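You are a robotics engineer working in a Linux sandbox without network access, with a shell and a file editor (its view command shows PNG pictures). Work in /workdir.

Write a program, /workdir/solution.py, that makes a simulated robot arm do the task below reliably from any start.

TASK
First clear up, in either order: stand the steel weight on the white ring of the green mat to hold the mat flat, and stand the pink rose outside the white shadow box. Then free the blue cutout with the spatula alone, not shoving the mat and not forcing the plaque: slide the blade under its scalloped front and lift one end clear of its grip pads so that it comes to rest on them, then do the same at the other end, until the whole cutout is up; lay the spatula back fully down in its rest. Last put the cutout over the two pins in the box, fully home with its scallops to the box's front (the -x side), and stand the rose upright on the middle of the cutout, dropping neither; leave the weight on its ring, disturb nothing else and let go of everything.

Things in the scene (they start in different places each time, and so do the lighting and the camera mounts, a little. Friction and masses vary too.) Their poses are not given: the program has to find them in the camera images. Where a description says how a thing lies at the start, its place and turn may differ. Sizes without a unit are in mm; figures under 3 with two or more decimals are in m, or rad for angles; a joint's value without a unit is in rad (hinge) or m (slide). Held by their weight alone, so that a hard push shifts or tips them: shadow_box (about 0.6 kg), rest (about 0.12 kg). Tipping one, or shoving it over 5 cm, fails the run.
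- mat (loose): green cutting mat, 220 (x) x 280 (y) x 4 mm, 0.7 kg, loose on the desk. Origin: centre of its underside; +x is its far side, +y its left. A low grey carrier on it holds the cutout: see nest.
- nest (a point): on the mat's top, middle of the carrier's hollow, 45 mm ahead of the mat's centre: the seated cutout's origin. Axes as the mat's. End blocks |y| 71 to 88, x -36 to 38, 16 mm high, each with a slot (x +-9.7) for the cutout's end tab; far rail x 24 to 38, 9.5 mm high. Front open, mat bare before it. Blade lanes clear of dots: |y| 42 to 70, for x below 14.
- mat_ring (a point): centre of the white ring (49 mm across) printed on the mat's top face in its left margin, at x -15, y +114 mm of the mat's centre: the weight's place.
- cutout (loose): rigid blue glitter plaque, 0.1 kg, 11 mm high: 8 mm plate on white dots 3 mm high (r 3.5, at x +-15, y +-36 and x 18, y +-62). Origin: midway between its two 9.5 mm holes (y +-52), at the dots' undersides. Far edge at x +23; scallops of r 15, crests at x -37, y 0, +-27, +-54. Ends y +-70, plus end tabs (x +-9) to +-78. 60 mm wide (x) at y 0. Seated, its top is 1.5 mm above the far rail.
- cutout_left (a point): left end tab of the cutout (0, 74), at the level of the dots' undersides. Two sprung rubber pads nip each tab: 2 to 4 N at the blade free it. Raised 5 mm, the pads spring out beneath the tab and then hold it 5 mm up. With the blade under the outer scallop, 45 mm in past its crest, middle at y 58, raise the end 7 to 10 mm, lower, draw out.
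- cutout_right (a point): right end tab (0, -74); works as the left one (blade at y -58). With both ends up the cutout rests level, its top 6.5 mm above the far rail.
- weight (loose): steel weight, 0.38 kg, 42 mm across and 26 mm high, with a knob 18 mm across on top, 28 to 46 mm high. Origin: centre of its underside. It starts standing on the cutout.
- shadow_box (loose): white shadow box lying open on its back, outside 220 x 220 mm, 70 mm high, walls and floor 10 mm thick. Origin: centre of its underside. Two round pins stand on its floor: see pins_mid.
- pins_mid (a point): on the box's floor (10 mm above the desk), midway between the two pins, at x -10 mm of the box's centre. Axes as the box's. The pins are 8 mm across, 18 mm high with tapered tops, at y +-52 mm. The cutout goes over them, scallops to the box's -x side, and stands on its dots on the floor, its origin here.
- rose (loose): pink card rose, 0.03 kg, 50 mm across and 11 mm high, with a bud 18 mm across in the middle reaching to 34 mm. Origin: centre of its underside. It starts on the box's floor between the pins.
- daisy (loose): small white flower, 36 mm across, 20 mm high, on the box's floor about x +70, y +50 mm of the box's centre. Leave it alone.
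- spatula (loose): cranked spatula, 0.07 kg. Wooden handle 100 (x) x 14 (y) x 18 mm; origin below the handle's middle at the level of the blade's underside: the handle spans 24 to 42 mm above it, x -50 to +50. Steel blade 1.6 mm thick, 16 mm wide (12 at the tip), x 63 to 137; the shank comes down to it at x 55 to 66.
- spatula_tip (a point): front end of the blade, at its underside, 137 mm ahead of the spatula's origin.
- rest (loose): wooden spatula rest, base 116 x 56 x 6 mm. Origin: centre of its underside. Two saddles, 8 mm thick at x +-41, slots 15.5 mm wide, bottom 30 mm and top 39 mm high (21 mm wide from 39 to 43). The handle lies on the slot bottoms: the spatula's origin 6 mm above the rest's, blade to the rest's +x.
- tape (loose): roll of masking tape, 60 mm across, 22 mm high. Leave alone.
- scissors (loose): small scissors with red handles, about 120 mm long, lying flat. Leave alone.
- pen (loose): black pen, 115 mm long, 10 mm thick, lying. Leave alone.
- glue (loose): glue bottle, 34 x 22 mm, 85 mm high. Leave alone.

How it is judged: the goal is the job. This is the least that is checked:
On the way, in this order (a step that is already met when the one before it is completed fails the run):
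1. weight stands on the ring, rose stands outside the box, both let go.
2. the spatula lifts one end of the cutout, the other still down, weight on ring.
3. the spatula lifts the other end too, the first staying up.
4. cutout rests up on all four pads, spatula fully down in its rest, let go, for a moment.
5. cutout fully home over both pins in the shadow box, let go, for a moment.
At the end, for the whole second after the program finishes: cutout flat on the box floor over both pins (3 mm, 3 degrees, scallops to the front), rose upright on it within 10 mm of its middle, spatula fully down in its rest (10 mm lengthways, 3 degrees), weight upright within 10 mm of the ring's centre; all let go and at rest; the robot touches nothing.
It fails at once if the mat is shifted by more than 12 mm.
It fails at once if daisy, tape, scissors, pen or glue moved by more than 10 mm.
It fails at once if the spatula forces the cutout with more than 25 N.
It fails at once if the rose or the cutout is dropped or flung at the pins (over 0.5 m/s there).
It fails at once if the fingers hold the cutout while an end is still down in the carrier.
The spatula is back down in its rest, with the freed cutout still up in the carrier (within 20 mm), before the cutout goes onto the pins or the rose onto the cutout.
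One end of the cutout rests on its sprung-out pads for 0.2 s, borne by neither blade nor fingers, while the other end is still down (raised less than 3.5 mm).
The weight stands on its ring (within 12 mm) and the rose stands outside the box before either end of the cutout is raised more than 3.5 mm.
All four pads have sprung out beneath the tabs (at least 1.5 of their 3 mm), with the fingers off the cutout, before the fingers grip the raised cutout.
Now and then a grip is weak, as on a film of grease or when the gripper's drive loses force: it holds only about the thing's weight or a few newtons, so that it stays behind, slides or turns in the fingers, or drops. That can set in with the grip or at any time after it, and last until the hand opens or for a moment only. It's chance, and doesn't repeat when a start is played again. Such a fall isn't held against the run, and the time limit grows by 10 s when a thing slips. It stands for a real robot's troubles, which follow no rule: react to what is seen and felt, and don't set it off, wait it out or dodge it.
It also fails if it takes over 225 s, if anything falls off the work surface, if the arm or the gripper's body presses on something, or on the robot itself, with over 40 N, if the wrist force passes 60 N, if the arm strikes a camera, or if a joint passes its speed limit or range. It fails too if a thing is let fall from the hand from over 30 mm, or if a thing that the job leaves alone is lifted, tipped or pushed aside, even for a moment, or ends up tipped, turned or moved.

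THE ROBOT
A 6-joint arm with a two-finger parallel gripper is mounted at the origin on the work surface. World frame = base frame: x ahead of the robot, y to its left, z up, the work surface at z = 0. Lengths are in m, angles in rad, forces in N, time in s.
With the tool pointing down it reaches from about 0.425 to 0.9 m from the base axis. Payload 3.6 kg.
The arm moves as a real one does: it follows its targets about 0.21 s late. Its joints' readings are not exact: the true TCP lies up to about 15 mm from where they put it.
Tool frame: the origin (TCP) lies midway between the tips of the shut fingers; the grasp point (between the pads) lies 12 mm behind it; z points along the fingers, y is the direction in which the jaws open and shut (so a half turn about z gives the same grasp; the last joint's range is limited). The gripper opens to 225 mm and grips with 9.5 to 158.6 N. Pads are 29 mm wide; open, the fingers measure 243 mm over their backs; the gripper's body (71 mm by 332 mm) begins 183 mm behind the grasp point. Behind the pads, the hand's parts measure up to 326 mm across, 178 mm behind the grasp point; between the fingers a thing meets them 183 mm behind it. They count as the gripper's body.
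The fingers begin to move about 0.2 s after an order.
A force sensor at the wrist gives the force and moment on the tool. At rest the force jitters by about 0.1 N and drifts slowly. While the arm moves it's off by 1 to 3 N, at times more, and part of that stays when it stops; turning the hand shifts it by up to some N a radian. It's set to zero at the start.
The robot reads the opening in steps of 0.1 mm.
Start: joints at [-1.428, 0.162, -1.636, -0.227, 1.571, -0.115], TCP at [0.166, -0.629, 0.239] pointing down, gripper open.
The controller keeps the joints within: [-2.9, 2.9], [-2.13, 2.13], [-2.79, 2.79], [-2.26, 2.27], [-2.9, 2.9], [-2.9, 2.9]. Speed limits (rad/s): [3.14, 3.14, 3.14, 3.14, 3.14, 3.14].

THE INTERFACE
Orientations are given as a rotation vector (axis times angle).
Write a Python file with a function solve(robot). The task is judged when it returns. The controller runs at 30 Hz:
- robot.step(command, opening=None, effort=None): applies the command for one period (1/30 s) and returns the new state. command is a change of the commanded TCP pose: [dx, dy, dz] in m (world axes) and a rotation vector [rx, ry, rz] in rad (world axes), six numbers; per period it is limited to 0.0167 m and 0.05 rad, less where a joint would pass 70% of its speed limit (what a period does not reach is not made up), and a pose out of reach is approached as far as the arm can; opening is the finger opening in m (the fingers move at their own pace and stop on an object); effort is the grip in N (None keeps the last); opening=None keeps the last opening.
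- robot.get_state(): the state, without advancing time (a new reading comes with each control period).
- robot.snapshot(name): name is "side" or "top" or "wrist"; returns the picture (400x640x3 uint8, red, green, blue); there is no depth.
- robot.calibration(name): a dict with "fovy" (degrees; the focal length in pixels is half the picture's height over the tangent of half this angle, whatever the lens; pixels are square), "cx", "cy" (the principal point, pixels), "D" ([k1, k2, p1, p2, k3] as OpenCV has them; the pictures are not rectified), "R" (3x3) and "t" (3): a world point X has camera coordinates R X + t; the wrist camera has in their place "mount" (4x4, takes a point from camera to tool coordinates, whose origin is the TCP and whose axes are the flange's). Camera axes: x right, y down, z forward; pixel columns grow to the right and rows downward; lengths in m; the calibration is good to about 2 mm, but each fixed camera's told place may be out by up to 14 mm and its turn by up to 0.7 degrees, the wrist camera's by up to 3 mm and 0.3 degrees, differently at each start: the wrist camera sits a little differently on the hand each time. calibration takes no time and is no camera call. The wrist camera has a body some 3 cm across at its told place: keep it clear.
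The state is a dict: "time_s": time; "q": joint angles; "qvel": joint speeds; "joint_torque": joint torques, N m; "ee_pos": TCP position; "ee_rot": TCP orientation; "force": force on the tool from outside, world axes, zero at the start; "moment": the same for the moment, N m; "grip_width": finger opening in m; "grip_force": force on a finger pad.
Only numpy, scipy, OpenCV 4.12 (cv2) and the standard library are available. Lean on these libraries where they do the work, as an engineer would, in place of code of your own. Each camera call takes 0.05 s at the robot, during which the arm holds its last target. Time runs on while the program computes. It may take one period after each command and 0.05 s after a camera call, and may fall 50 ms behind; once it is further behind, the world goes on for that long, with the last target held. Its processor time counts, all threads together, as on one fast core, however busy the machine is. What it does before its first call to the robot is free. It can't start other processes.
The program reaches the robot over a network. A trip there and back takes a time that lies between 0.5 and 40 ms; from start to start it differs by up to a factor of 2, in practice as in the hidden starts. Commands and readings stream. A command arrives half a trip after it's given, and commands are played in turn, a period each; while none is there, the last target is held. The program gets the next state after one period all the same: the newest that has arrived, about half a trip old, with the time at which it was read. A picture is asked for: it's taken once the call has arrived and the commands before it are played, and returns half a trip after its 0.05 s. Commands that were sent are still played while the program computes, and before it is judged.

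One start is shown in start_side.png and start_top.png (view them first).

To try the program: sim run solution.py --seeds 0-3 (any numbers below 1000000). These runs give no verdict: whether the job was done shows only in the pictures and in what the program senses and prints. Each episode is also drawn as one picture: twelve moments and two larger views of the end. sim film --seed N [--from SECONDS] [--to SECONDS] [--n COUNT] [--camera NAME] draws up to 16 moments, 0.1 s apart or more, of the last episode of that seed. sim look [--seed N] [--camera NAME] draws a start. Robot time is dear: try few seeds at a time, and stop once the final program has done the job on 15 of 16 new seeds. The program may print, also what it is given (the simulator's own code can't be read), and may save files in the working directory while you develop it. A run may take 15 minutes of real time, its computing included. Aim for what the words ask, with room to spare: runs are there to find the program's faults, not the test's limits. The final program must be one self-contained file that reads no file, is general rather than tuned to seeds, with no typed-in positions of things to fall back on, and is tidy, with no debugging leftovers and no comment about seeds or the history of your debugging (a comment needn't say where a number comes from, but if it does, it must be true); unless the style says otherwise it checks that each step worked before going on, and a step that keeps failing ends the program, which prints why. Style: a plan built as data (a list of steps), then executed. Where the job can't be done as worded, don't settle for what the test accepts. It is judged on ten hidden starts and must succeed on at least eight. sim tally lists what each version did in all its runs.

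View /workdir/start_side.png

View /workdir/start_top.png

```bash
cd /workdir; ls -la; sim --help; sim run --help; sim look --help; sim film --help; nproc; python3 -c "import scipy,cv2,numpy;print(scipy.__version__,numpy.__version__)"; python3 -c "import matplotlib"
```

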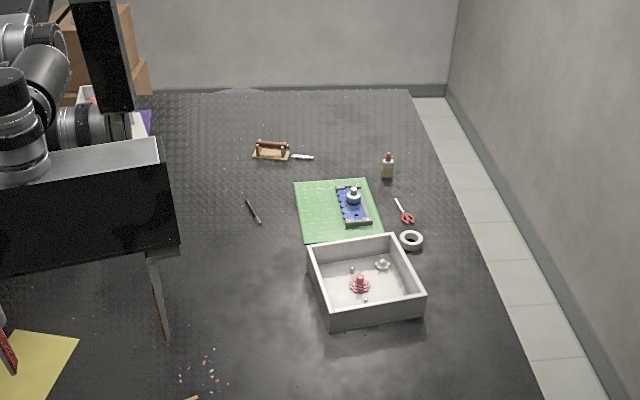

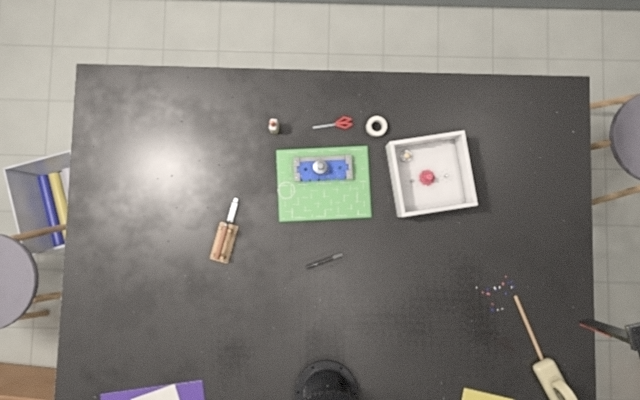

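```text
total 692
drwxr-xr-x  3 agent agent   4096 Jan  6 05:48 .
drwxr-xr-x 23 root  root    4096 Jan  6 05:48 ..
drwxr-xr-x  2 agent agent   4096 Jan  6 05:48 pics
-rw-r--r--  1 agent agent 357904 Jan  1  1970 start_side.png
-rw-r--r--  1 agent agent 334694 Jan  1  1970 start_top.png
usage: sim [-h] {run,look,film,tally} ...

positional arguments:
  {run,look,film,tally}

options:
  -h, --help            show this help message and exit
usage: sim run [-h] [--seeds SEEDS] [--film] program

positional arguments:
  program

options:
  -h, --help     show this help message and exit
  --seeds SEEDS
  --film
usage: sim look [-h] [--seed SEED] [--camera CAMERA]

options:
  -h, --help       show this help message and exit
  --seed SEED
  --camera CAMERA
usage: sim film [-h] [--seed SEED] [--from START] [--to STOP] [--n N]
                [--camera CAMERA]

options:
  -h, --help       show this help message and exit
  --seed SEED
  --from START
  --to STOP
  --n N
  --camera CAMERA
4
1.16.1 2.3.5
Traceback (most recent call last):
  File "<string>", line 1, in <module>
    import matplotlib
ModuleNotFoundError: No module named 'matplotlib'
```

```bash
cd /workdir; for s in 1 2 3 4 5 6; do sim look --seed $s --camera top; done; sim look --seed 1 --camera wrist; sim look --seed 1; ls pics; sim tally
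```

```text
picture: /workdir/pics/look_1.png
picture: /workdir/pics/look_2.png
picture: /workdir/pics/look_3.png
picture: /workdir/pics/look_4.png
picture: /workdir/pics/look_5.png
picture: /workdir/pics/look_6.png
picture: /workdir/pics/look_7.png
picture: /workdir/pics/look_8.png
look_1.png
look_2.png
look_3.png
look_4.png
look_5.png
look_6.png
look_7.png
look_8.png
no runs yet
```

```bash
cd /workdir; python3 -c "
import cv2,numpy as np
I=[cv2.imread(f'pics/look_{i}.png') for i in range(1,9)]
print([i.shape for i in I])
I=[cv2.resize(i,(640,400)) for i in I]
cv2.imwrite('m.png',np.vstack([np.hstack(I[i:i+2]) for i in range(0,8,2)]))"
```

View /workdir/m.png

```text
[(400, 640, 3), (400, 640, 3), (400, 640, 3), (400, 640, 3), (400, 640, 3), (400, 640, 3), (400, 640, 3), (400, 640, 3)]
```

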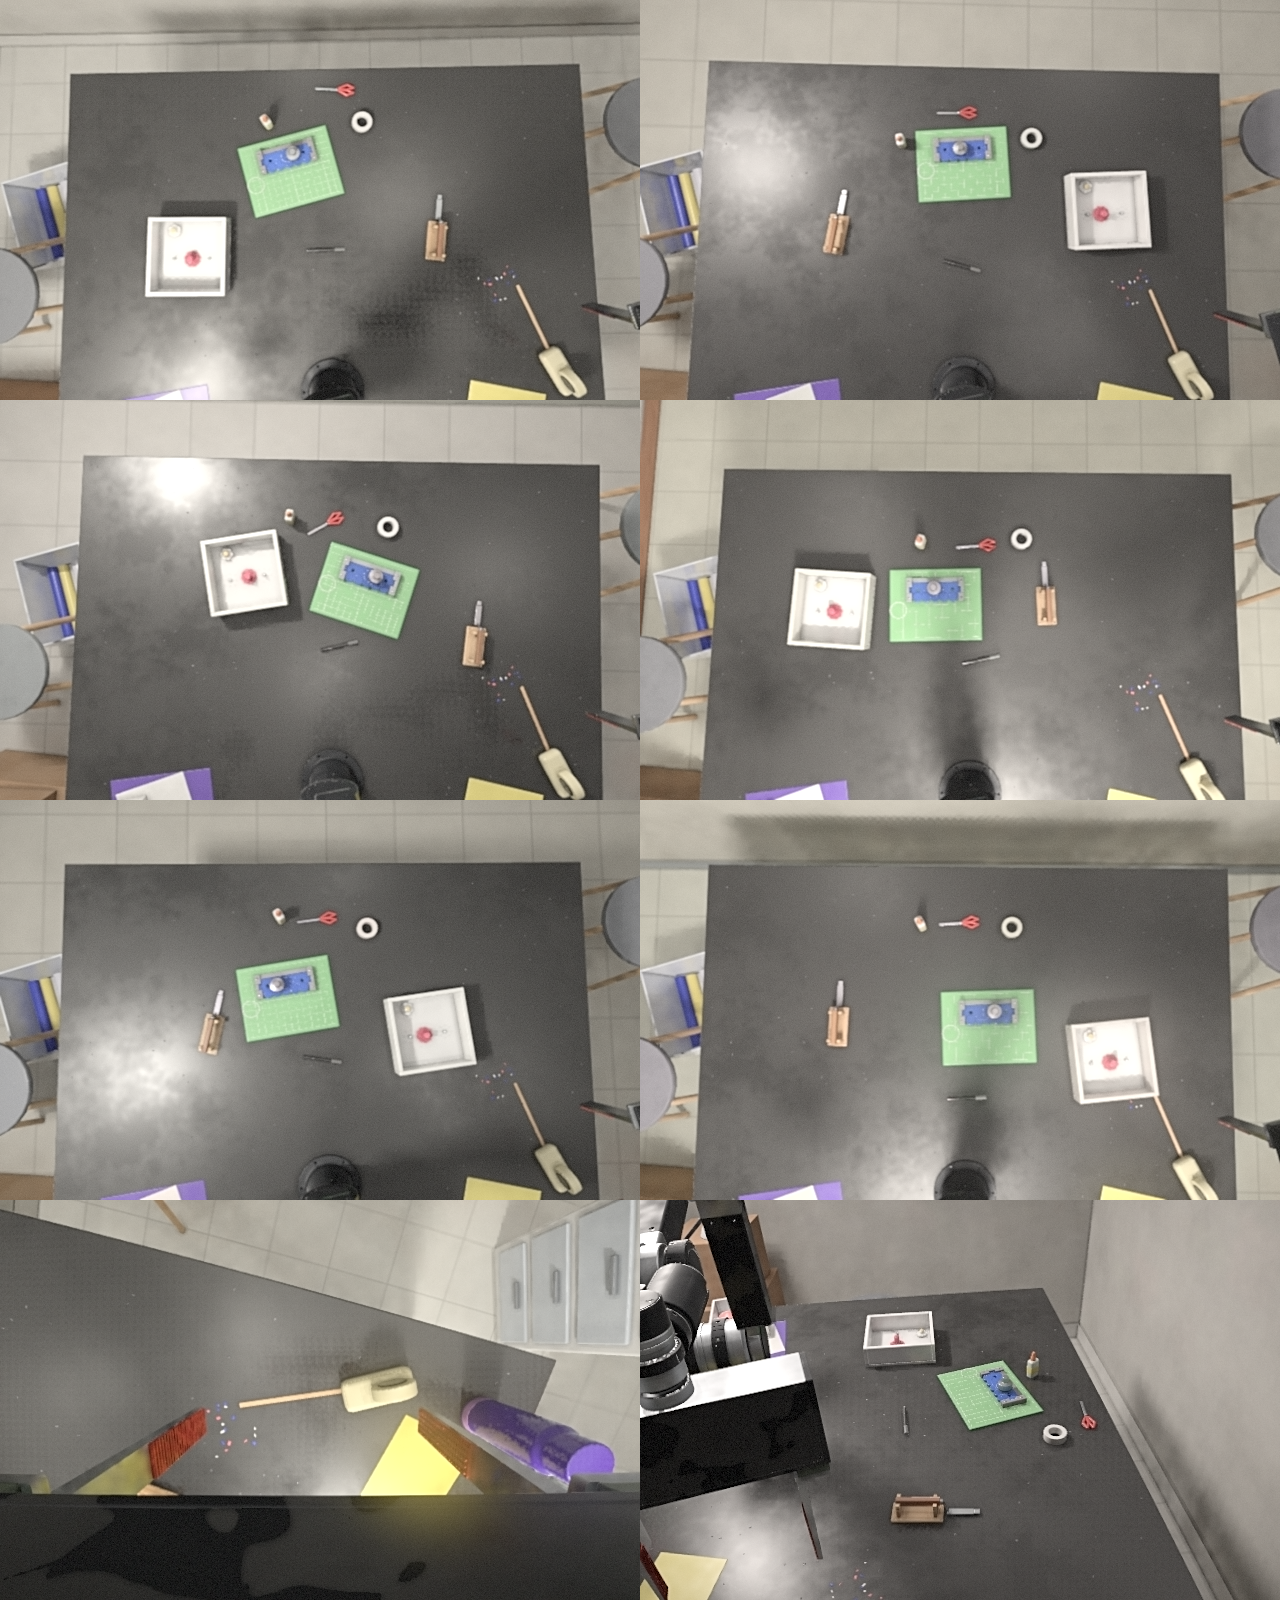

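```bash
cd /workdir; mkdir -p d; cat > p0.py <<'E'
import numpy as np, cv2, pickle, time
def solve(robot):
    np.set_printoptions(precision=4,suppress=True)
    c={n:robot.calibration(n) for n in ("top","side","wrist")}
    s=robot.get_state()
    im={n:robot.snapshot(n) for n in c}
    print(c,s)
    pickle.dump((c,s,im),open('d/start_%d.pkl'%int(time.time()*1000),'wb'))
E
sim run p0.py --seeds 0-1; ls d
```

```text
seed 0: ran (1.57 s)
  peaks (forces smoothed over 0.04 s; joint_speed as a share of its limit): {'wrist_N': 0.24, 'joint_speed': 0.0}
  printed:
    {'top': {'fovy': 53.74413730442203, 'cx': 321.17692808329133, 'cy': 193.5789605447187, 'D': array([0.0085, 0.    , 0.    , 0.    , 0.    ]), 'R': array([[-0.013 , -0.9999,  0.0015],
           [-0.9976,  0.0129, -0.0674],
           [ 0.0674, -0.0024, -0.9977]]), 't': array([0.0227, 0.5813, 1.1476])}, 'side': {'fovy': 40.51078669878007, 'cx': 323.39718360919244, 'cy': 199.61035583875866, 'D': array([-0.1,  0. ,  0. ,  0. ,  0. ]), 'R': array([[ 0.9963, -0.0858,  0.0015],
           [-0.0491, -0.5849, -0.8096],
           [ 0.0704,  0.8066, -0.5869]]), 't': array([-0.5683,  0.0728,  1.446 ])}, 'wrist': {'fovy': 69.49801017472991, 'cx': 313.5266856990442, 'cy': 196.11840784675096, 'D': array([-0.0269,  0.    ,  0.    ,  0.    ,  0.    ]), 'mount': array([[-0.0007, -0.9767, -0.2147,  0.0882],
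           [ 1.    , -0.0008,  0.0005, -0.001 ],
           [-0.0007, -0.2147,  0.9767, -0.2938],
           [ 0.    ,  0.    ,  0.    ,  1.    ]])}} {'time_s': 0.0, 'q': array([-1.4283,  0.1618, -1.6363, -0.2264,  1.5708, -0.1153]), 'qvel': array([ 0.0004,  0.0001, -0.0011, -0.0001, -0.0005, -0.0001]), 'joint_torque': array([  0.0357, -51.1284,  46.0421, -11.1753,  -0.0111,   0.0185]), 'ee_pos': array([ 0.1657, -0.6283,  0.2381]), 'ee_rot': array([-2.4881,  1.9171,  0.001 ]), 'force': array([0., 0., 0.]), 'moment': array([-0.0001, -0.0012,  0.0007]), 'grip_force': 0.0, 'grip_width': 0.224847}
seed 1: ran (1.54 s)
  peaks (forces smoothed over 0.04 s; joint_speed as a share of its limit): {'wrist_N': 0.24, 'joint_speed': 0.0}
  printed:
    {'top': {'fovy': 53.74413730442203, 'cx': 321.17692808329133, 'cy': 193.5789605447187, 'D': array([0.0085, 0.    , 0.    , 0.    , 0.    ]), 'R': array([[-0.0199, -0.9998, -0.0076],
           [-0.9968,  0.0204, -0.0778],
           [ 0.078 ,  0.006 , -0.9969]]), 't': array([0.05  , 0.5667, 1.1579])}, 'side': {'fovy': 40.51078669878007, 'cx': 323.39718360919244, 'cy': 199.61035583875866, 'D': array([-0.1,  0. ,  0. ,  0. ,  0. ]), 'R': array([[ 0.9935, -0.1107, -0.0253],
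           [-0.0865, -0.5931, -0.8005],
           [ 0.0736,  0.7975, -0.5989]]), 't': array([-0.5697,  0.0926,  1.4432])}, 'wrist': {'fovy': 69.49801017472991, 'cx': 313.5266856990442, 'cy': 196.11840784675096, 'D': array([-0.0269,  0.    ,  0.    ,  0.    ,  0.    ]), 'mount': array([[-0.0007, -0.9767, -0.2147,  0.0882],
           [ 1.    , -0.0008,  0.0005, -0.001 ],
           [-0.0007, -0.2147,  0.9767, -0.2938],
           [ 0.    ,  0.    ,  0.    ,  1.    ]])}} {'time_s': 0.0, 'q': array([-1.4283,  0.1619, -1.6363, -0.2264,  1.5708, -0.1153]), 'qvel': array([-0.0001,  0.0004, -0.001 ,  0.0002,  0.0009,  0.0005]), 'joint_torque': array([  0.0458, -51.1891,  46.0651, -11.1684,   0.04  ,   0.0431]), 'ee_pos': array([ 0.1657, -0.6283,  0.238 ]), 'ee_rot': array([-2.488 ,  1.9171,  0.001 ]), 'force': array([0., 0., 0.]), 'moment': array([0.0138, 0.0092, 0.0052]), 'grip_force': 0.0, 'grip_width': 0.224847}
2 run
start_1799215550764.pkl
start_1799215551353.pkl
```

```bash
cd /workdir; cat > p1.py <<'E'
import numpy as np, cv2, pickle, time
from scipy.spatial.transform import Rotation as Rot
def Kof(c):
    f=200/np.tan(np.radians(c['fovy'])/2); return np.array([[f,0,c['cx']],[0,f,c['cy']],[0,0,1]])
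def back(c,uv,z):
    n=cv2.undistortPoints(np.array(uv,float).reshape(-1,1,2),Kof(c),c['D']).reshape(-1,2)
    d=np.c_[n,np.ones(len(n))]@c['R']; o=-c['R'].T@c['t']
    return o+d*((z-o[2])/d[:,2])[:,None]
def blobs(c,m,z):
    m=cv2.morphologyEx(m.astype(np.uint8),cv2.MORPH_CLOSE,np.ones((3,3),np.uint8))
    out=[]
    for k in cv2.findContours(m,cv2.RETR_EXTERNAL,cv2.CHAIN_APPROX_NONE)[0]:
        if cv2.contourArea(k)<60: continue
        P=back(c,k,z)[:,:2]; r=cv2.minAreaRect((P*1000).astype(np.float32))
        if 300<r[0][0]<900 and abs(r[0][1])<520: out.append((cv2.contourArea(k),r))
    return sorted(out)[::-1]
def coarse(c,im):
    h,s,v=cv2.split(cv2.cvtColor(im,cv2.COLOR_RGB2HSV))
    res={}
    for n,m,z in (('mat',(h>40)&(h<80)&(s>50),.004),('rose',((h>165)|(h<3))&(s>70),.02),('rest',(h>5)&(h<22)&(s>60)&(v>70),.01)):
        b=blobs(c,m,z)
        if n=='rose': b=[x for x in b if x[1][0][0]<750]
        r=b[0][1]; res[n]=(np.array(r[0])/1000,np.radians((r[2]+45)%90-45),r[1])
    return res
def down(y): return Rot.from_euler('z',y)*Rot.from_euler('x',np.pi)
def solve(robot):
    np.set_printoptions(precision=4,suppress=True)
    c={n:robot.calibration(n) for n in ("top","side","wrist")}
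    S=[robot.get_state()]; cmd=[S[0]['ee_pos'].copy(),Rot.from_rotvec(S[0]['ee_rot'])]
    log=[];shots=[]
    def step(p,R,**k):
        S[0]=robot.step(np.r_[p-cmd[0],(R*cmd[1].inv()).as_rotvec()],**k); cmd[:]=p,R
        log.append((p.copy(),R.as_rotvec(),S[0]))
    def wait(t,**k):
        for i in range(int(t*30)): step(*cmd,**k)
    def move(p,y,v=.3,**k):
        p=np.array(p,float);p0,R0=cmd; w=(down(y)*R0.inv()).as_rotvec()
        n=int(30*max(.5,1.6*np.linalg.norm(p-p0)/v,1.6*np.linalg.norm(w)/1.2))
        for i in range(1,n+1):
            u=.5-.5*np.cos(np.pi*i/n); step(p0+(p-p0)*u,Rot.from_rotvec(w*u)*R0,**k)
        wait(.8)
    def shot(tag,cam='wrist'): shots.append((tag,cam,robot.snapshot(cam),robot.get_state())); return shots[-1][2]
    r=coarse(c['top'],shot('top','top')); print(r)
    shot('start')
    move([.5,-.35,.22],-.5,.45)
    for n in sorted(r,key=lambda n:r[n][0][1]):
        (x,y),a,_=r[n]
        if n=='mat':
            move([x,y,.15],a,opening=.225);shot('mat15')
            move([x,y,.07],a);shot('mat07');shot('mat07b')
            for o in (.12,.06,.02,0): wait(1.5,opening=o);shot('mat_o%g'%o)
            shot('side','side')
            move([x-.06,y,.03],a); shot('pretouch')
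            f0=S[0]['force'][2]
            while S[0]['force'][2]-f0<6 and cmd[0][2]>-.015: step(cmd[0]-[0,0,.005/30],cmd[1])
            wait(.7);shot('touch');print(S[0],cmd[0])
            move([x-.06,y,.07],a)
            move([x+.04,y,.07],a+np.pi/2,opening=.09);shot('mat90')
            move([x+.04,y,.07],a-np.pi/2);shot('mat-90');shot('side','side')
            move([x,y,.15],a,opening=.225)
        if n=='rose':
            move([x,y,.15],0,opening=.225);shot('box15')
            move([x,y,.10],0,opening=.05);wait(1);shot('box10')
            move([x,y,.065],0);shot('box06')
            move([x,y,.065],np.pi/2*np.sign(y));shot('box90')
            move([x,y,.15],0)
        if n=='rest':
            move([x,y,.15],a,opening=.225);shot('rest15')
            move([x,y,.07],a,opening=.12);wait(1);shot('rest07')
            move([x-.06,y,.07],a);shot('rest07b')
            move([x,y,.15],a)
    pickle.dump((c,shots,log),open('d/p1_%d.pkl'%int(time.time()),'wb'))
E
sim run p1.py --seeds 1-2; ls d
```

```text
seed 1: ran (55.26 s)
  peaks (forces smoothed over 0.04 s; joint_speed as a share of its limit): {'wrist_N': 48.03, 'joint_speed': 0.38}
  printed:
    {'mat': (array([0.6418, 0.1322]), np.float64(0.24683914695465656), (229.03622436523438, 289.4832458496094)), 'rose': (array([0.3842, 0.425 ]), np.float64(0.0053322508344758055), (35.50194549560547, 35.57197189331055)), 'rest': (array([ 0.4216, -0.3004]), np.float64(-0.11414095379192409), (67.51351928710938, 125.8062973022461))}
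    {'time_s': 29.0833, 'q': array([ 0.0972,  0.3948, -2.1798, -1.0062,  1.5706, -0.1497]), 'qvel': array([ 0.0001,  0.0004, -0.0003,  0.0005, -0.0006, -0.    ]), 'joint_torque': array([ 12.949 , -10.2869,  13.7098, -19.0495,   1.6128,   1.9072]), 'ee_pos': array([ 0.582 ,  0.1318, -0.0015]), 'ee_rot': array([3.1175, 0.3868, 0.0038]), 'force': array([-26.1723,  -0.566 ,  39.9024]), 'moment': array([-1.2837,  9.7439,  0.0239]), 'grip_force': 19.746190191217465, 'grip_width': 0.000516} [ 0.5818  0.1322 -0.0032]
seed 2: ran (55.68 s)
  peaks (forces smoothed over 0.04 s; joint_speed as a share of its limit): {'wrist_N': 42.59, 'joint_speed': 0.37}
  printed:
    {'mat': (array([0.6801, 0.0147]), np.float64(0.07181083218057684), (232.51727294921875, 293.16351318359375)), 'rose': (array([ 0.5315, -0.4059]), np.float64(0.013926926019163718), (39.524024963378906, 43.0625)), 'rest': (array([0.4609, 0.3902]), np.float64(-0.17210851650107933), (62.68643569946289, 123.00050354003906))}
    {'time_s': 33.625, 'q': array([-0.0978,  0.4314, -2.1099, -0.9728,  1.5712, -0.1696]), 'qvel': array([ 0.0001, -0.    ,  0.    , -0.0007, -0.0003,  0.    ]), 'joint_torque': array([ -5.4469, -14.2163,  14.2952, -19.1616,  -0.327 ,  -1.8556]), 'ee_pos': array([ 0.6204,  0.0145, -0.0016]), 'ee_rot': array([-3.1395, -0.1128, -0.0037]), 'force': array([-24.5303,   2.5595,  35.026 ]), 'moment': array([ 0.5406,  8.816 , -0.0309]), 'grip_force': 17.38631787054601, 'grip_width': 0.000516} [ 0.6201  0.0147 -0.0032]
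seed 1 drawn, picture: /workdir/pics/film_4_1.png
seed 2 drawn, picture: /workdir/pics/film_4_2.png
2 run
p1_1799216186.pkl
p1_1799216190.pkl
start_1799215550764.pkl
start_1799215551353.pkl
```

```bash
cd /workdir; cat > v1.py <<'E'
import pickle,glob,cv2,numpy as np
np.set_printoptions(precision=2,suppress=True,linewidth=200)
f=sorted(glob.glob('d/p1_*'))[0]
c,shots,log=pickle.load(open(f,'rb'))
I=[]
for t,cam,im,s in shots:
    if t in('rest15','rest07','mat15','mat07','mat_o0.06','mat_o0','mat90','box10','box90') or (t=='side' and len(I)<7):
        im=im[...,::-1].copy();cv2.putText(im,t,(5,390),0,.6,(0,255,255));I.append(im)
cv2.imwrite('m.png',np.vstack([np.hstack(I[i:i+2]) for i in range(0,10,2)]))
for p,r,s in log:
    if 27.6<s['time_s']<29.5: print(round(s['time_s'],2),p*1000,s['ee_pos']*1000,s['force'],s['moment'])
for t,cam,im,s in shots: 
    k=min(log,key=lambda l:abs(l[2]['time_s']-s['time_s']))
    print(t,s['time_s'],(s['ee_pos']-k[0])*1000,s['force'],s['moment'],s['grip_width'],s['q'])
E
python3 v1.py
```

View /workdir/m.png

```text
27.62 [581.82 132.16   0.67] [581.86 131.8    2.31] [0.58 2.93 0.52] [-0.07  0.07  0.05]
27.65 [581.82 132.16   0.5 ] [581.85 131.81   2.15] [0.61 2.7  0.08] [-0.08  0.07  0.06]
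27.68 [581.82 132.16   0.33] [581.87 131.79   2.  ] [0.44 2.71 0.59] [-0.07  0.07  0.03]
27.72 [581.82 132.16   0.17] [581.85 131.81   1.81] [0.42 2.95 0.28] [-0.08  0.08  0.05]
27.75 [581.82 132.16   0.  ] [581.84 131.8    1.64] [0.33 2.94 0.43] [-0.06  0.07  0.05]
27.78 [581.82 132.16  -0.17] [581.85 131.81   1.49] [0.29 2.9  0.46] [-0.08  0.06  0.05]
27.82 [581.82 132.16  -0.33] [581.85 131.8    1.32] [0.35 2.84 0.64] [-0.08  0.07  0.05]
27.85 [581.82 132.16  -0.5 ] [581.84 131.82   1.14] [0.42 3.01 0.41] [-0.09  0.08  0.07]
27.88 [581.82 132.16  -0.67] [581.85 131.81   0.98] [0.6  2.86 0.41] [-0.09  0.06  0.03]
27.92 [581.82 132.16  -0.83] [581.86 131.81   0.82] [0.31 2.87 0.32] [-0.08  0.09  0.06]
27.95 [581.82 132.16  -1.  ] [581.87 131.8    0.67] [0.42 2.75 0.22] [-0.08  0.09  0.06]
27.98 [581.82 132.16  -1.17] [581.86 131.8    0.48] [0.59 2.8  0.28] [-0.08  0.07  0.05]
28.02 [581.82 132.16  -1.33] [581.84 131.8    0.3 ] [0.57 2.99 0.47] [-0.08  0.07  0.05]
28.05 [581.82 132.16  -1.5 ] [581.86 131.8    0.15] [0.68 3.02 0.3 ] [-0.08  0.07  0.05]
28.08 [581.82 132.16  -1.67] [581.86 131.8   -0.01] [0.7  2.94 0.44] [-0.08  0.08  0.06]
28.12 [581.82 132.16  -1.83] [581.84 131.81  -0.19] [0.76 2.95 0.51] [-0.08  0.07  0.06]
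28.15 [581.82 132.16  -2.  ] [581.86 131.8   -0.35] [0.74 3.19 0.36] [-0.08  0.06  0.04]
28.18 [581.82 132.16  -2.17] [581.84 131.79  -0.53] [0.48 2.88 0.38] [-0.08  0.06  0.05]
28.22 [581.82 132.16  -2.33] [581.86 131.8   -0.67] [0.6  3.17 0.39] [-0.1   0.06  0.05]
28.25 [581.82 132.16  -2.5 ] [581.86 131.79  -0.85] [0.58 2.69 0.26] [-0.08  0.08  0.06]
28.28 [581.82 132.16  -2.67] [581.85 131.79  -1.03] [0.7  2.6  0.37] [-0.09  0.08  0.04]
28.32 [581.82 132.16  -2.83] [581.85 131.81  -1.18] [0.75 2.62 0.35] [-0.08  0.09  0.06]
28.35 [581.82 132.16  -3.  ] [581.89 131.81  -1.32] [-0.65  2.57  3.55] [-0.13  0.58  0.04]
28.38 [581.82 132.16  -3.17] [581.92 131.83  -1.39] [-6.39  1.68 11.47] [-0.37  2.63  0.03]
28.42 [581.82 132.16  -3.17] [581.96 131.82  -1.42] [-10.6    1.37  17.8 ] [-0.57  4.17  0.04]
28.45 [581.82 132.16  -3.17] [581.96 131.81  -1.46] [-14.36   0.95  23.23] [-0.74  5.5   0.04]
28.48 [581.82 132.16  -3.17] [581.99 131.82  -1.48] [-17.78   0.49  28.24] [-0.89  6.72  0.05]
28.52 [581.82 132.16  -3.17] [581.99 131.82  -1.5 ] [-20.3    0.06  32.03] [-1.02  7.67  0.02]
28.55 [581.82 132.16  -3.17] [582.02 131.82  -1.51] [-22.26  -0.16  34.33] [-1.1   8.31  0.02]
28.58 [581.82 132.16  -3.17] [582.01 131.82  -1.53] [-23.29  -0.24  35.98] [-1.17  8.74  0.01]
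28.62 [581.82 132.16  -3.17] [582.01 131.82  -1.53] [-24.3   -0.21  37.24] [-1.19  9.03  0.  ]
28.65 [581.82 132.16  -3.17] [582.01 131.82  -1.54] [-24.99  -0.39  38.  ] [-1.21  9.25  0.01]
28.68 [581.82 132.16  -3.17] [582.02 131.84  -1.52] [-25.31  -0.19  38.48] [-1.23  9.39  0.02]
28.72 [581.82 132.16  -3.17] [582.01 131.83  -1.53] [-25.53  -0.48  39.01] [-1.25  9.48  0.01]
28.75 [581.82 132.16  -3.17] [582.02 131.83  -1.54] [-25.68  -0.46  39.25] [-1.27  9.56  0.03]
28.78 [581.82 132.16  -3.17] [582.01 131.82  -1.55] [-25.85  -0.46  39.31] [-1.25  9.61  0.03]
28.82 [581.82 132.16  -3.17] [582.03 131.84  -1.53] [-26.05  -0.47  39.52] [-1.27  9.65  0.02]
28.85 [581.82 132.16  -3.17] [582.01 131.83  -1.55] [-26.05  -0.47  39.5 ] [-1.26  9.68  0.01]
28.88 [581.82 132.16  -3.17] [582.03 131.83  -1.53] [-26.15  -0.55  39.66] [-1.27  9.69  0.02]
28.92 [581.82 132.16  -3.17] [582.04 131.82  -1.53] [-26.11  -0.55  39.72] [-1.27  9.71  0.01]
28.95 [581.82 132.16  -3.17] [582.01 131.81  -1.55] [-26.17  -0.43  39.79] [-1.28  9.73  0.02]
28.98 [581.82 132.16  -3.17] [582.01 131.83  -1.55] [-26.18  -0.51  39.82] [-1.28  9.73  0.03]
29.02 [581.82 132.16  -3.17] [582.02 131.81  -1.54] [-26.2   -0.53  39.81] [-1.28  9.75  0.  ]
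29.05 [581.82 132.16  -3.17] [582.03 131.82  -1.54] [-26.18  -0.53  39.76] [-1.27  9.74  0.03]
29.08 [581.82 132.16  -3.17] [582.01 131.81  -1.55] [-26.17  -0.57  39.9 ] [-1.28  9.74  0.02]
29.19 [581.82 132.16  -2.37] [582.02 131.83  -1.55] [-26.23  -0.49  39.76] [-1.27  9.74  0.02]
29.23 [581.82 132.16  -0.  ] [582.02 131.84  -1.55] [-26.4   -0.37  39.88] [-1.27  9.75  0.01]
29.26 [581.82 132.16   3.82] [582.01 131.81  -1.55] [-26.27  -0.6   39.82] [-1.28  9.75  0.01]
29.29 [581.82 132.16   8.94] [582.02 131.8   -1.55] [-26.37  -0.59  39.83] [-1.29  9.75  0.03]
29.32 [581.82 132.16  15.13] [582.05 131.82  -1.51] [-26.25  -0.59  39.64] [-1.26  9.73  0.02]
29.36 [581.82 132.16  22.11] [582.02 131.82  -1.52] [-22.66  -0.01  34.  ] [-1.13  8.67  0.04]
29.39 [581.82 132.16  29.59] [581.56 131.77  -1.23] [5.29 3.23 1.93] [-0.04 -0.65  0.05]
29.43 [581.82 132.16  37.24] [579.77 131.6   -0.8 ] [ 1.87  3.19 -0.81] [-0.1  -0.14  0.05]
29.46 [581.82 132.16  44.72] [577.69 131.39   0.55] [-0.85  2.92 -4.11] [-0.08  0.26  0.04]
29.49 [581.82 132.16  51.71] [576.47 131.29   3.46] [-1.23  2.88 -4.31] [-0.05  0.23  0.05]
top 0.0667 [-0.39 -0.33  0.04] [-0.01 -0.    0.09] [-0.   -0.01 -0.01] 0.224847 [-1.43  0.16 -1.64 -0.23  1.57 -0.12]
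start 0.1417 [-0.4  -0.31  0.  ] [ 0.01 -0.08  0.33] [-0.01  0.01 -0.01] 0.224847 [-1.43  0.16 -1.64 -0.23  1.57 -0.12]
rest15 3.9583 [-0.   -0.54  1.47] [ 0.77  2.4  -0.  ] [-0.03  0.05  0.04] 0.224847 [-0.76 -0.07 -2.15 -0.52  1.57 -0.65]
rest07 6.3333 [ 0.72 -0.29  0.52] [0.67 2.46 0.37] [-0.02  0.03  0.04] 0.11997 [-0.76  0.08 -2.3  -0.81  1.57 -0.65]
rest07b 7.7167 [-0.48 -0.28 -0.25] [0.77 2.18 0.35] [-0.03  0.05  0.03] 0.11997 [-0.85 -0.03 -2.42 -0.82  1.57 -0.74]
mat15 12.5 [ 0.   -0.08  1.37] [0.54 2.78 0.27] [-0.07  0.07  0.05] 0.224847 [ 0.09  0.24 -1.8  -0.48  1.57 -0.16]
mat07 13.875 [ 0.11 -0.32  0.64] [0.69 2.83 0.27] [-0.08  0.09  0.04] 0.224847 [ 0.09  0.35 -1.93 -0.71  1.57 -0.16]
mat07b 13.9583 [ 0.11 -0.34  0.61] [0.41 3.   0.19] [-0.08  0.1   0.07] 0.224847 [ 0.09  0.35 -1.93 -0.71  1.57 -0.16]
mat_o0.12 15.5417 [ 0.03 -0.32  0.49] [0.58 2.9  0.19] [-0.08  0.09  0.05] 0.11997 [ 0.09  0.35 -1.93 -0.71  1.57 -0.16]
mat_o0.06 17.125 [ 0.04 -0.35  0.5 ] [0.47 3.01 0.25] [-0.08  0.07  0.04] 0.059985 [ 0.09  0.35 -1.93 -0.71  1.57 -0.16]
mat_o0.02 18.7083 [ 0.04 -0.35  0.53] [0.48 2.82 0.17] [-0.07  0.06  0.06] 0.019995 [ 0.09  0.35 -1.93 -0.71  1.57 -0.16]
mat_o0 20.2833 [ 0.03 -0.34  0.52] [0.39 2.92 0.21] [-0.1   0.09  0.06] 0.000516 [ 0.09  0.35 -1.93 -0.71  1.57 -0.16]
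side 20.3667 [ 0.7  -0.35  0.96] [0.53 2.8  0.2 ] [-0.08  0.05  0.05] 0.000516 [ 0.09  0.35 -1.93 -0.71  1.57 -0.16]
pretouch 21.75 [ 0.07 -0.35  0.69] [0.52 2.91 0.38] [-0.08  0.06  0.04] 0.000516 [ 0.1   0.32 -2.15 -0.9   1.57 -0.15]
touch 29.1583 [ 0.21 -0.33  0.84] [-26.18  -0.43  39.76] [-1.27  9.75  0.01] 0.000516 [ 0.1   0.39 -2.18 -1.01  1.57 -0.15]
mat90 33.4083 [ 0.03 -0.21  0.54] [-2.49  3.17  0.53] [-0.09  0.07  0.04] 0.090042 [ 0.08  0.43 -1.81 -0.66  1.57 -1.73]
mat-90 38.4583 [ 0.11 -1.07  0.54] [0.13 0.1  0.53] [-0.07  0.08  0.  ] 0.090042 [ 0.08  0.43 -1.81 -0.66  1.57  1.41]
side 38.5333 [ 0.13 -1.11  0.46] [0.14 0.03 0.4 ] [-0.07  0.06  0.  ] 0.090042 [ 0.08  0.43 -1.81 -0.66  1.57  1.41]
box15 44.35 [-0.08 -0.25  1.  ] [0.62 2.23 0.39] [-0.11  0.06  0.02] 0.224847 [ 0.7   0.06 -2.02 -0.52  1.57  0.7 ]
box10 46.725 [-0.05 -0.18  0.92] [0.75 2.15 0.48] [-0.12  0.06  0.03] 0.050052 [ 0.7   0.14 -2.11 -0.68  1.57  0.7 ]
box06 48.1083 [-0.06 -0.16  0.55] [0.74 2.2  0.48] [-0.12  0.06  0.04] 0.050052 [ 0.7   0.2  -2.17 -0.8   1.57  0.7 ]
box90 51.0583 [-0.3  -0.41  0.22] [-1.93  3.39  0.71] [-0.14  0.03  0.04] 0.050052 [ 0.7   0.2  -2.17 -0.8   1.57 -0.87]
```

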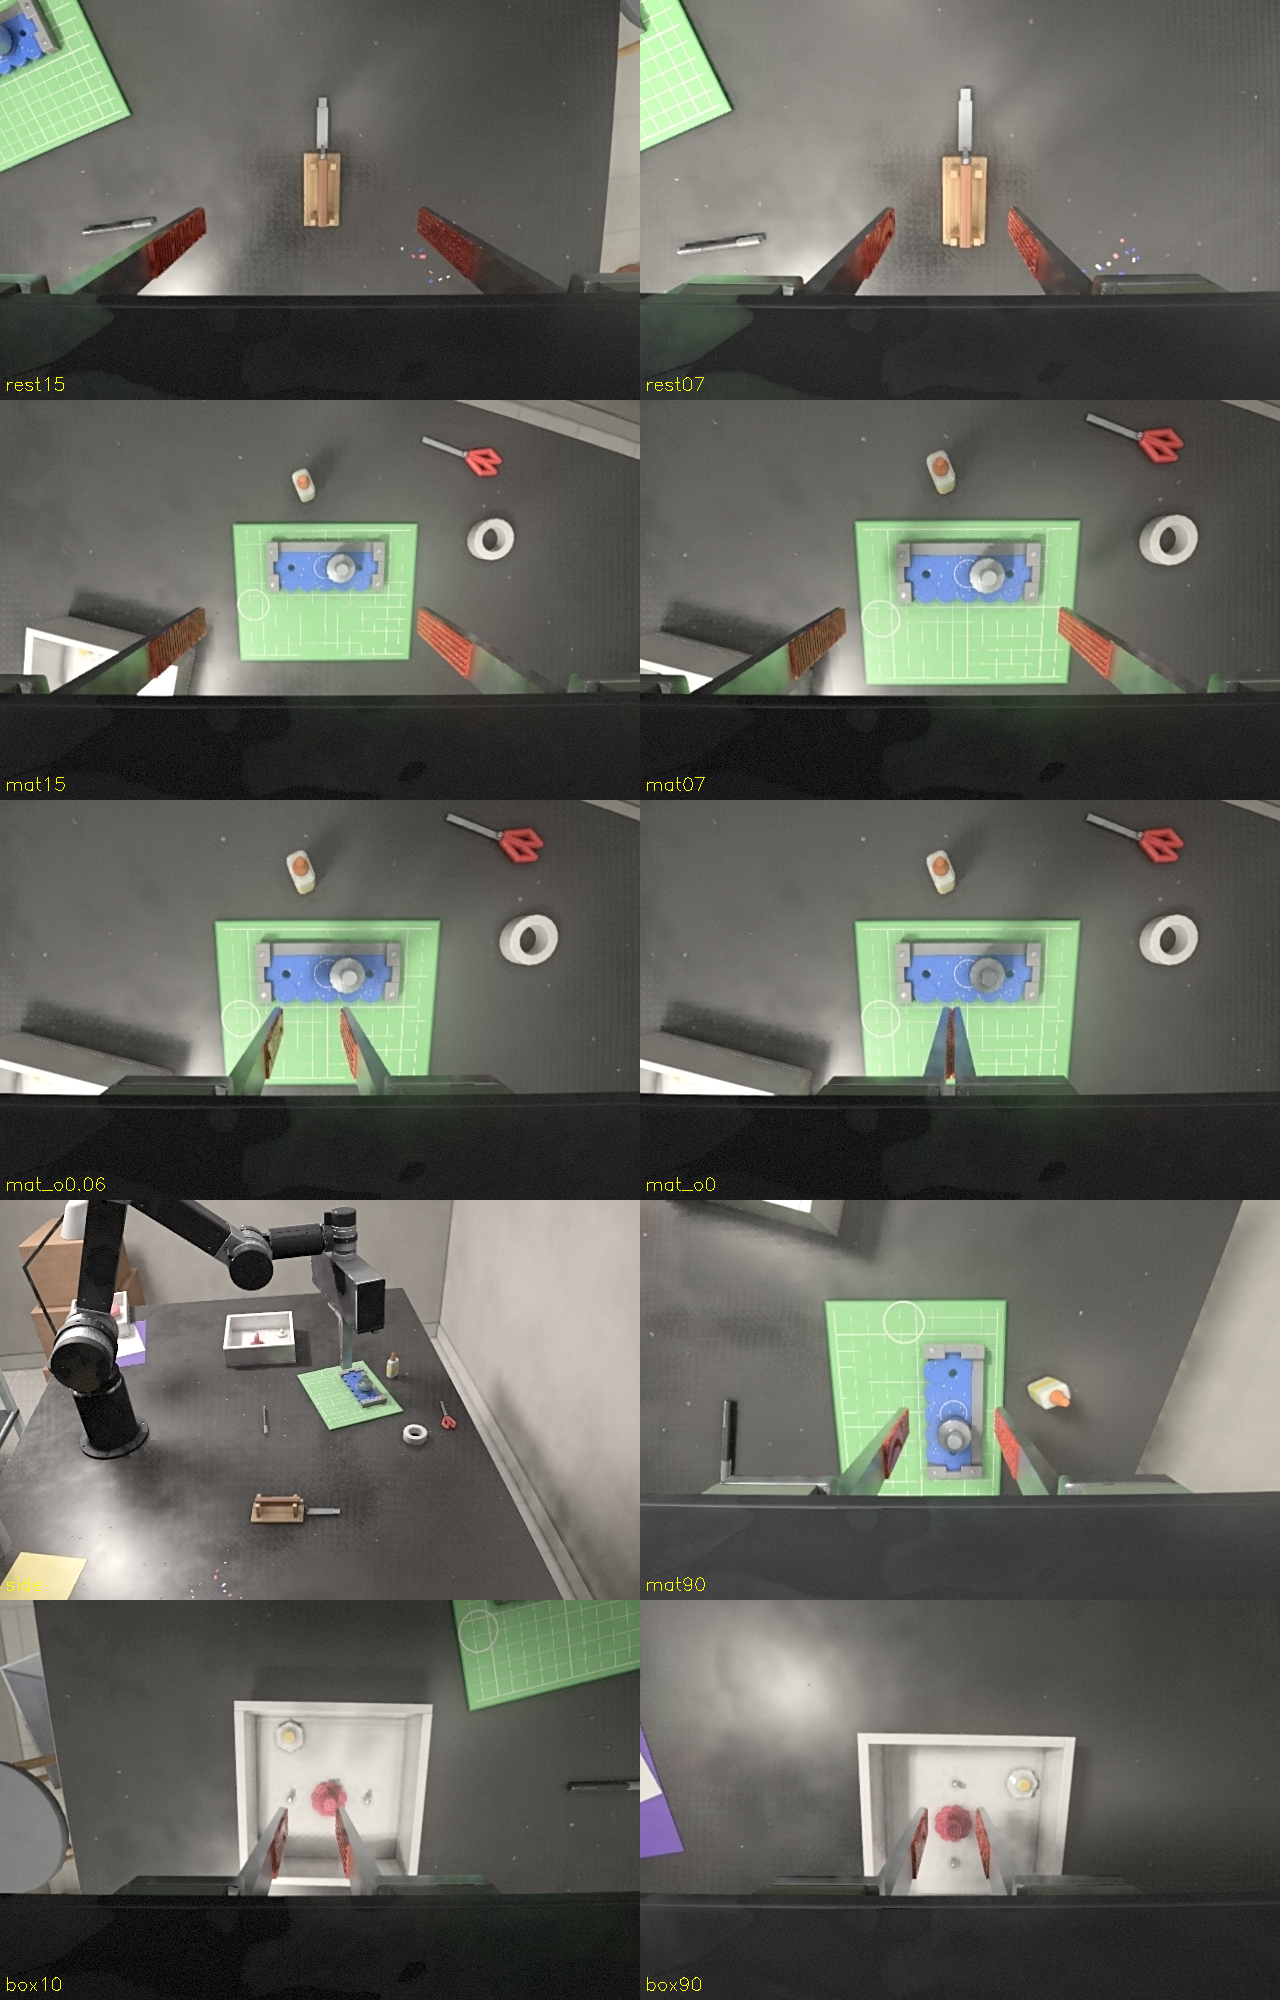

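```bash
cd /workdir; cat > v2.py <<'E'
import pickle,glob,cv2,numpy as np
F=sorted(glob.glob('d/p1_*'))
D=[{t:im for t,cam,im,s in pickle.load(open(f,'rb'))[1]} for f in F]
def z(k,t,x,y,w=130,h=130): return cv2.resize(D[k][t][y:y+h,x:x+w,::-1],(520,520),interpolation=cv2.INTER_CUBIC)
I=[z(0,'rest07',240,80,180,180),z(1,'rest07',240,80,180,180),z(0,'mat_o0',270,190,90,90),z(0,'mat07',245,110,170,170),z(1,'mat_o0.06',240,110,170,170),z(1,'mat_o0.02',270,190,90,90),z(0,'box90',250,160),z(1,'box06',250,140),z(1,'mat90',240,130,160,160)]
cv2.imwrite('m.png',np.vstack([np.hstack(I[i:i+3]) for i in range(0,9,3)]))
E
python3 v2.py
```

View /workdir/m.png

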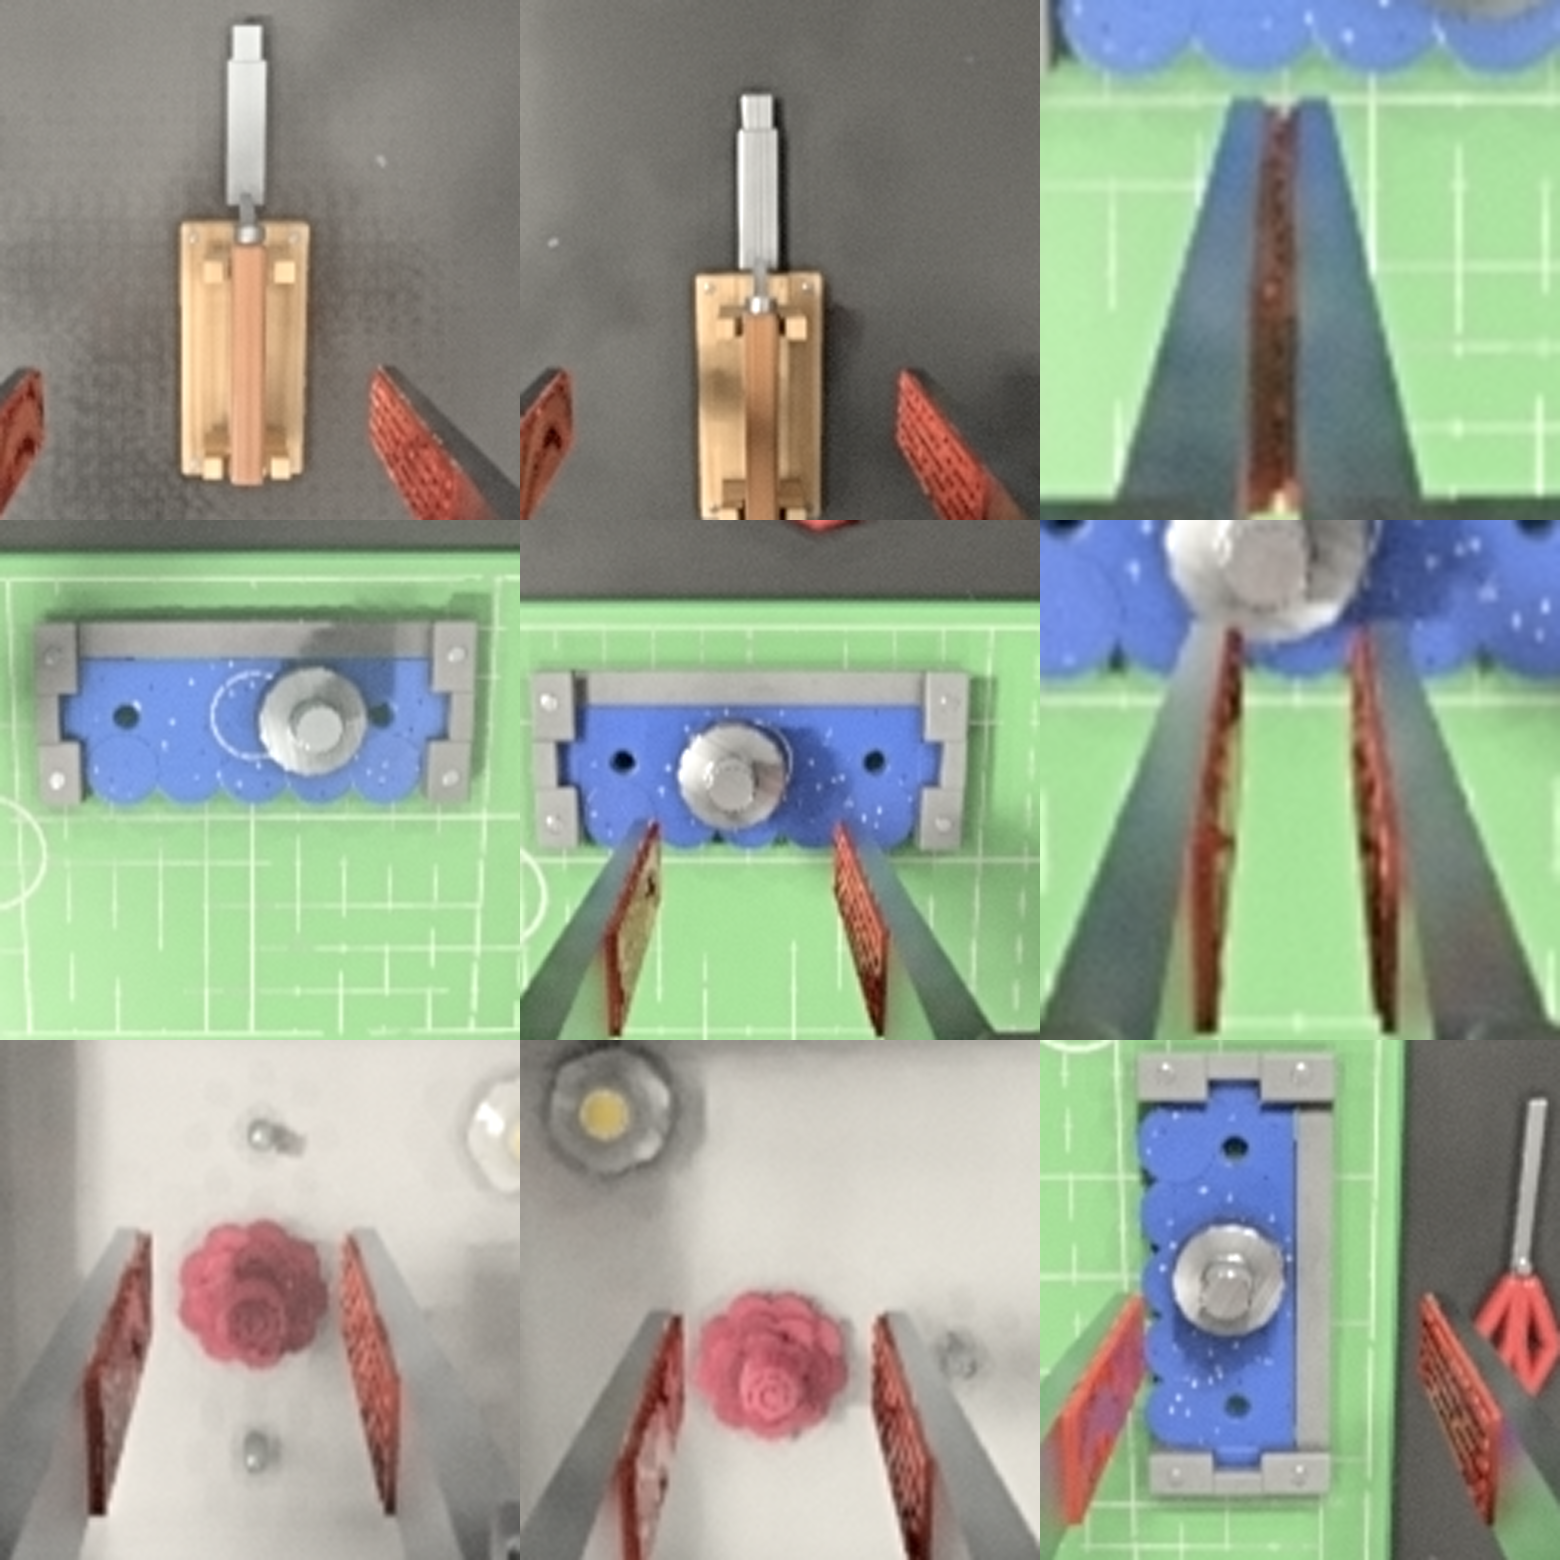

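```bash
cd /workdir; cat > fk.py <<'E'
import pickle,glob,numpy as np
from scipy.spatial.transform import Rotation as Rot
np.set_printoptions(precision=5,suppress=True,linewidth=200)
L=[l[2] for f in sorted(glob.glob('d/p1_*')) for l in pickle.load(open(f,'rb'))[2]][::5]
q=np.array([s['q'] for s in L]);p=np.array([s['ee_pos'] for s in L]);R=Rot.from_rotvec([s['ee_rot'] for s in L])
tip=R.apply([0,0,1])
pl=Rot.from_euler('z',-q[:,0]).apply(p); tl=Rot.from_euler('z',-q[:,0]).apply(tip)
a=q[:,1];b=q[:,1]-q[:,2];c=b+q[:,3]
print(pl[:,1].mean(),pl[:,1].std())
o=np.ones_like(a);z=0*a
A=np.vstack([np.c_[o,z,np.sin(a),np.cos(a),np.sin(b),np.cos(b),np.sin(c),tl[:,0]],np.c_[z,o,np.cos(a),-np.sin(a),np.cos(b),-np.sin(b),np.cos(c),tl[:,2]]])
y=np.r_[pl[:,0],pl[:,2]];x=np.linalg.lstsq(A,y)[0];print(x,(A@x-y).std())
print(np.linalg.lstsq(np.c_[o,tl[:,1]],pl[:,1])[0],np.linalg.lstsq(np.c_[o,q[:,4]-np.pi/2],tl[:,1])[0])
for f in sorted(glob.glob('d/p1_*'))[:1]:
  for p,r,s in pickle.load(open(f,'rb'))[2]:
    if 13.9<s['time_s']<15.4 or 18.7<s['time_s']<19.6: print(round(s['time_s'],2),s['grip_width'],s['grip_force'])
    if 12.5<s['time_s']<13.9: print(round(s['time_s'],2),(s['ee_pos']-p)*1000,p[2])
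E
python3 fk.py
```

```text
0.07479538289817567 0.00023358792330684686
[ 0.       0.2799   0.4294  -0.       0.34454 -0.       0.2409   0.38778] 1.7502541951778505e-16
[0.07479 0.38778] [-0.  1.]
12.53 [ 0.01335 -0.08812  1.40536] 0.14912590402935222
12.57 [ 0.00545 -0.08491  3.96342] 0.14654181830570404
12.6 [-0.00372 -0.07668  8.11439] 0.1423606797749979
12.63 [-0.00206 -0.058   13.65779] 0.13676522425435433
12.67 [-0.0466  -0.06603 20.14026] 0.13
12.7 [-0.16491 -0.07555 27.0868 ] 0.1223606797749979
12.73 [ 0.55283  0.0056  34.41433] 0.11418113853070613
12.77 [ 1.83584  0.12654 41.25952] 0.10581886146929387
12.8 [ 2.80332  0.19979 46.48135] 0.0976393202250021
12.83 [ 3.20977  0.23872 49.69218] 0.09000000000000001
12.87 [ 3.34535  0.2436  50.95155] 0.0832347757456457
12.9 [ 3.322    0.25248 50.17477] 0.07763932022500211
12.93 [ 3.29468  0.23476 47.50713] 0.07345818169429597
12.97 [ 3.17929  0.22974 42.97142] 0.07087409597064778
13.0 [ 3.05862  0.2376  36.83345] 0.07
13.03 [ 2.86566  0.22783 30.10526] 0.07
13.07 [ 2.66206  0.19439 24.02108] 0.07
13.1 [ 2.37821  0.16219 18.7401 ] 0.07
13.13 [ 2.15354  0.16092 14.49641] 0.07
13.17 [ 1.99935  0.13417 11.2215 ] 0.07
13.2 [1.91939 0.12836 8.73291] 0.07
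13.23 [1.86249 0.12577 6.90315] 0.07
13.27 [1.73867 0.08732 5.51583] 0.07
13.3 [ 1.60698 -0.08756  4.45667] 0.07
13.33 [ 1.48678 -0.21521  3.67278] 0.07
13.37 [ 1.31731 -0.2081   3.05804] 0.07
13.4 [ 1.20085 -0.24518  2.62011] 0.07
13.43 [ 1.04267 -0.2515   2.22661] 0.07
13.47 [ 0.89011 -0.27114  1.90756] 0.07
13.5 [ 0.77569 -0.27981  1.67496] 0.07
13.53 [ 0.66899 -0.28126  1.49352] 0.07
13.57 [ 0.56532 -0.30326  1.31564] 0.07
13.6 [ 0.49736 -0.2986   1.19676] 0.07
13.63 [ 0.42397 -0.31287  1.08319] 0.07
13.67 [ 0.34713 -0.30439  0.98462] 0.07
13.7 [ 0.30553 -0.33382  0.91366] 0.07
13.73 [ 0.2608  -0.31238  0.8463 ] 0.07
13.77 [ 0.21808 -0.32362  0.78203] 0.07
13.8 [ 0.18581 -0.34041  0.72009] 0.07
13.99 0.224847 0.0
14.03 0.224847 0.0
14.06 0.224847 0.0
14.09 0.224847 0.0
14.12 0.224847 0.0
14.16 0.224847 0.0
14.19 0.224847 0.0
14.22 0.223299 0.0
14.26 0.22033199999999997 0.0
14.29 0.216462 0.0
14.32 0.212334 0.0
14.36 0.20807699999999998 0.0
14.39 0.20369099999999998 0.0
14.43 0.199176 0.0
14.46 0.194661 0.0
14.49 0.190275 0.0
14.53 0.18575999999999998 0.0
14.56 0.181245 0.0
14.59 0.17673 0.0
14.62 0.17221499999999998 0.0
14.66 0.1677 0.0
14.69 0.163185 0.0
14.72 0.15866999999999998 0.0
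14.76 0.15428399999999998 0.0
14.79 0.14976899999999999 0.0
14.82 0.145254 0.0
14.86 0.140739 0.0
14.89 0.13622399999999998 0.0
14.93 0.131709 0.0
14.96 0.127194 0.0
14.99 0.123582 0.0
15.03 0.121776 0.0
15.06 0.120873 0.0
15.09 0.120486 0.0
15.12 0.12022799999999999 0.0
15.16 0.120099 0.0
15.19 0.120099 0.0
15.22 0.11997 0.0
15.26 0.11997 0.0
15.29 0.11997 0.0
15.32 0.11997 0.0
15.36 0.11997 0.0
15.39 0.11997 0.0
18.74 0.019995 0.0
18.77 0.019995 0.0
18.81 0.019995 0.0
18.84 0.019995 0.0
18.88 0.019995 0.0
18.91 0.019995 0.0
18.94 0.019995 0.0
18.98 0.018446999999999998 0.0
19.01 0.015479999999999999 0.0
19.04 0.011609999999999999 0.0
19.07 0.007481999999999999 0.0
19.11 0.0038699999999999997 0.0
19.14 0.0019349999999999999 0.0
19.18 0.0009029999999999999 0.0
19.21 0.000516 0.0
19.24 0.000516 0.0
19.27 0.000516 0.0
19.31 0.000516 0.0
19.34 0.000516 0.0
19.38 0.000516 0.0
19.41 0.000516 0.0
19.44 0.000516 0.0
19.48 0.000516 0.0
19.51 0.000516 0.0
19.54 0.000516 0.0
19.57 0.000516 0.0
```

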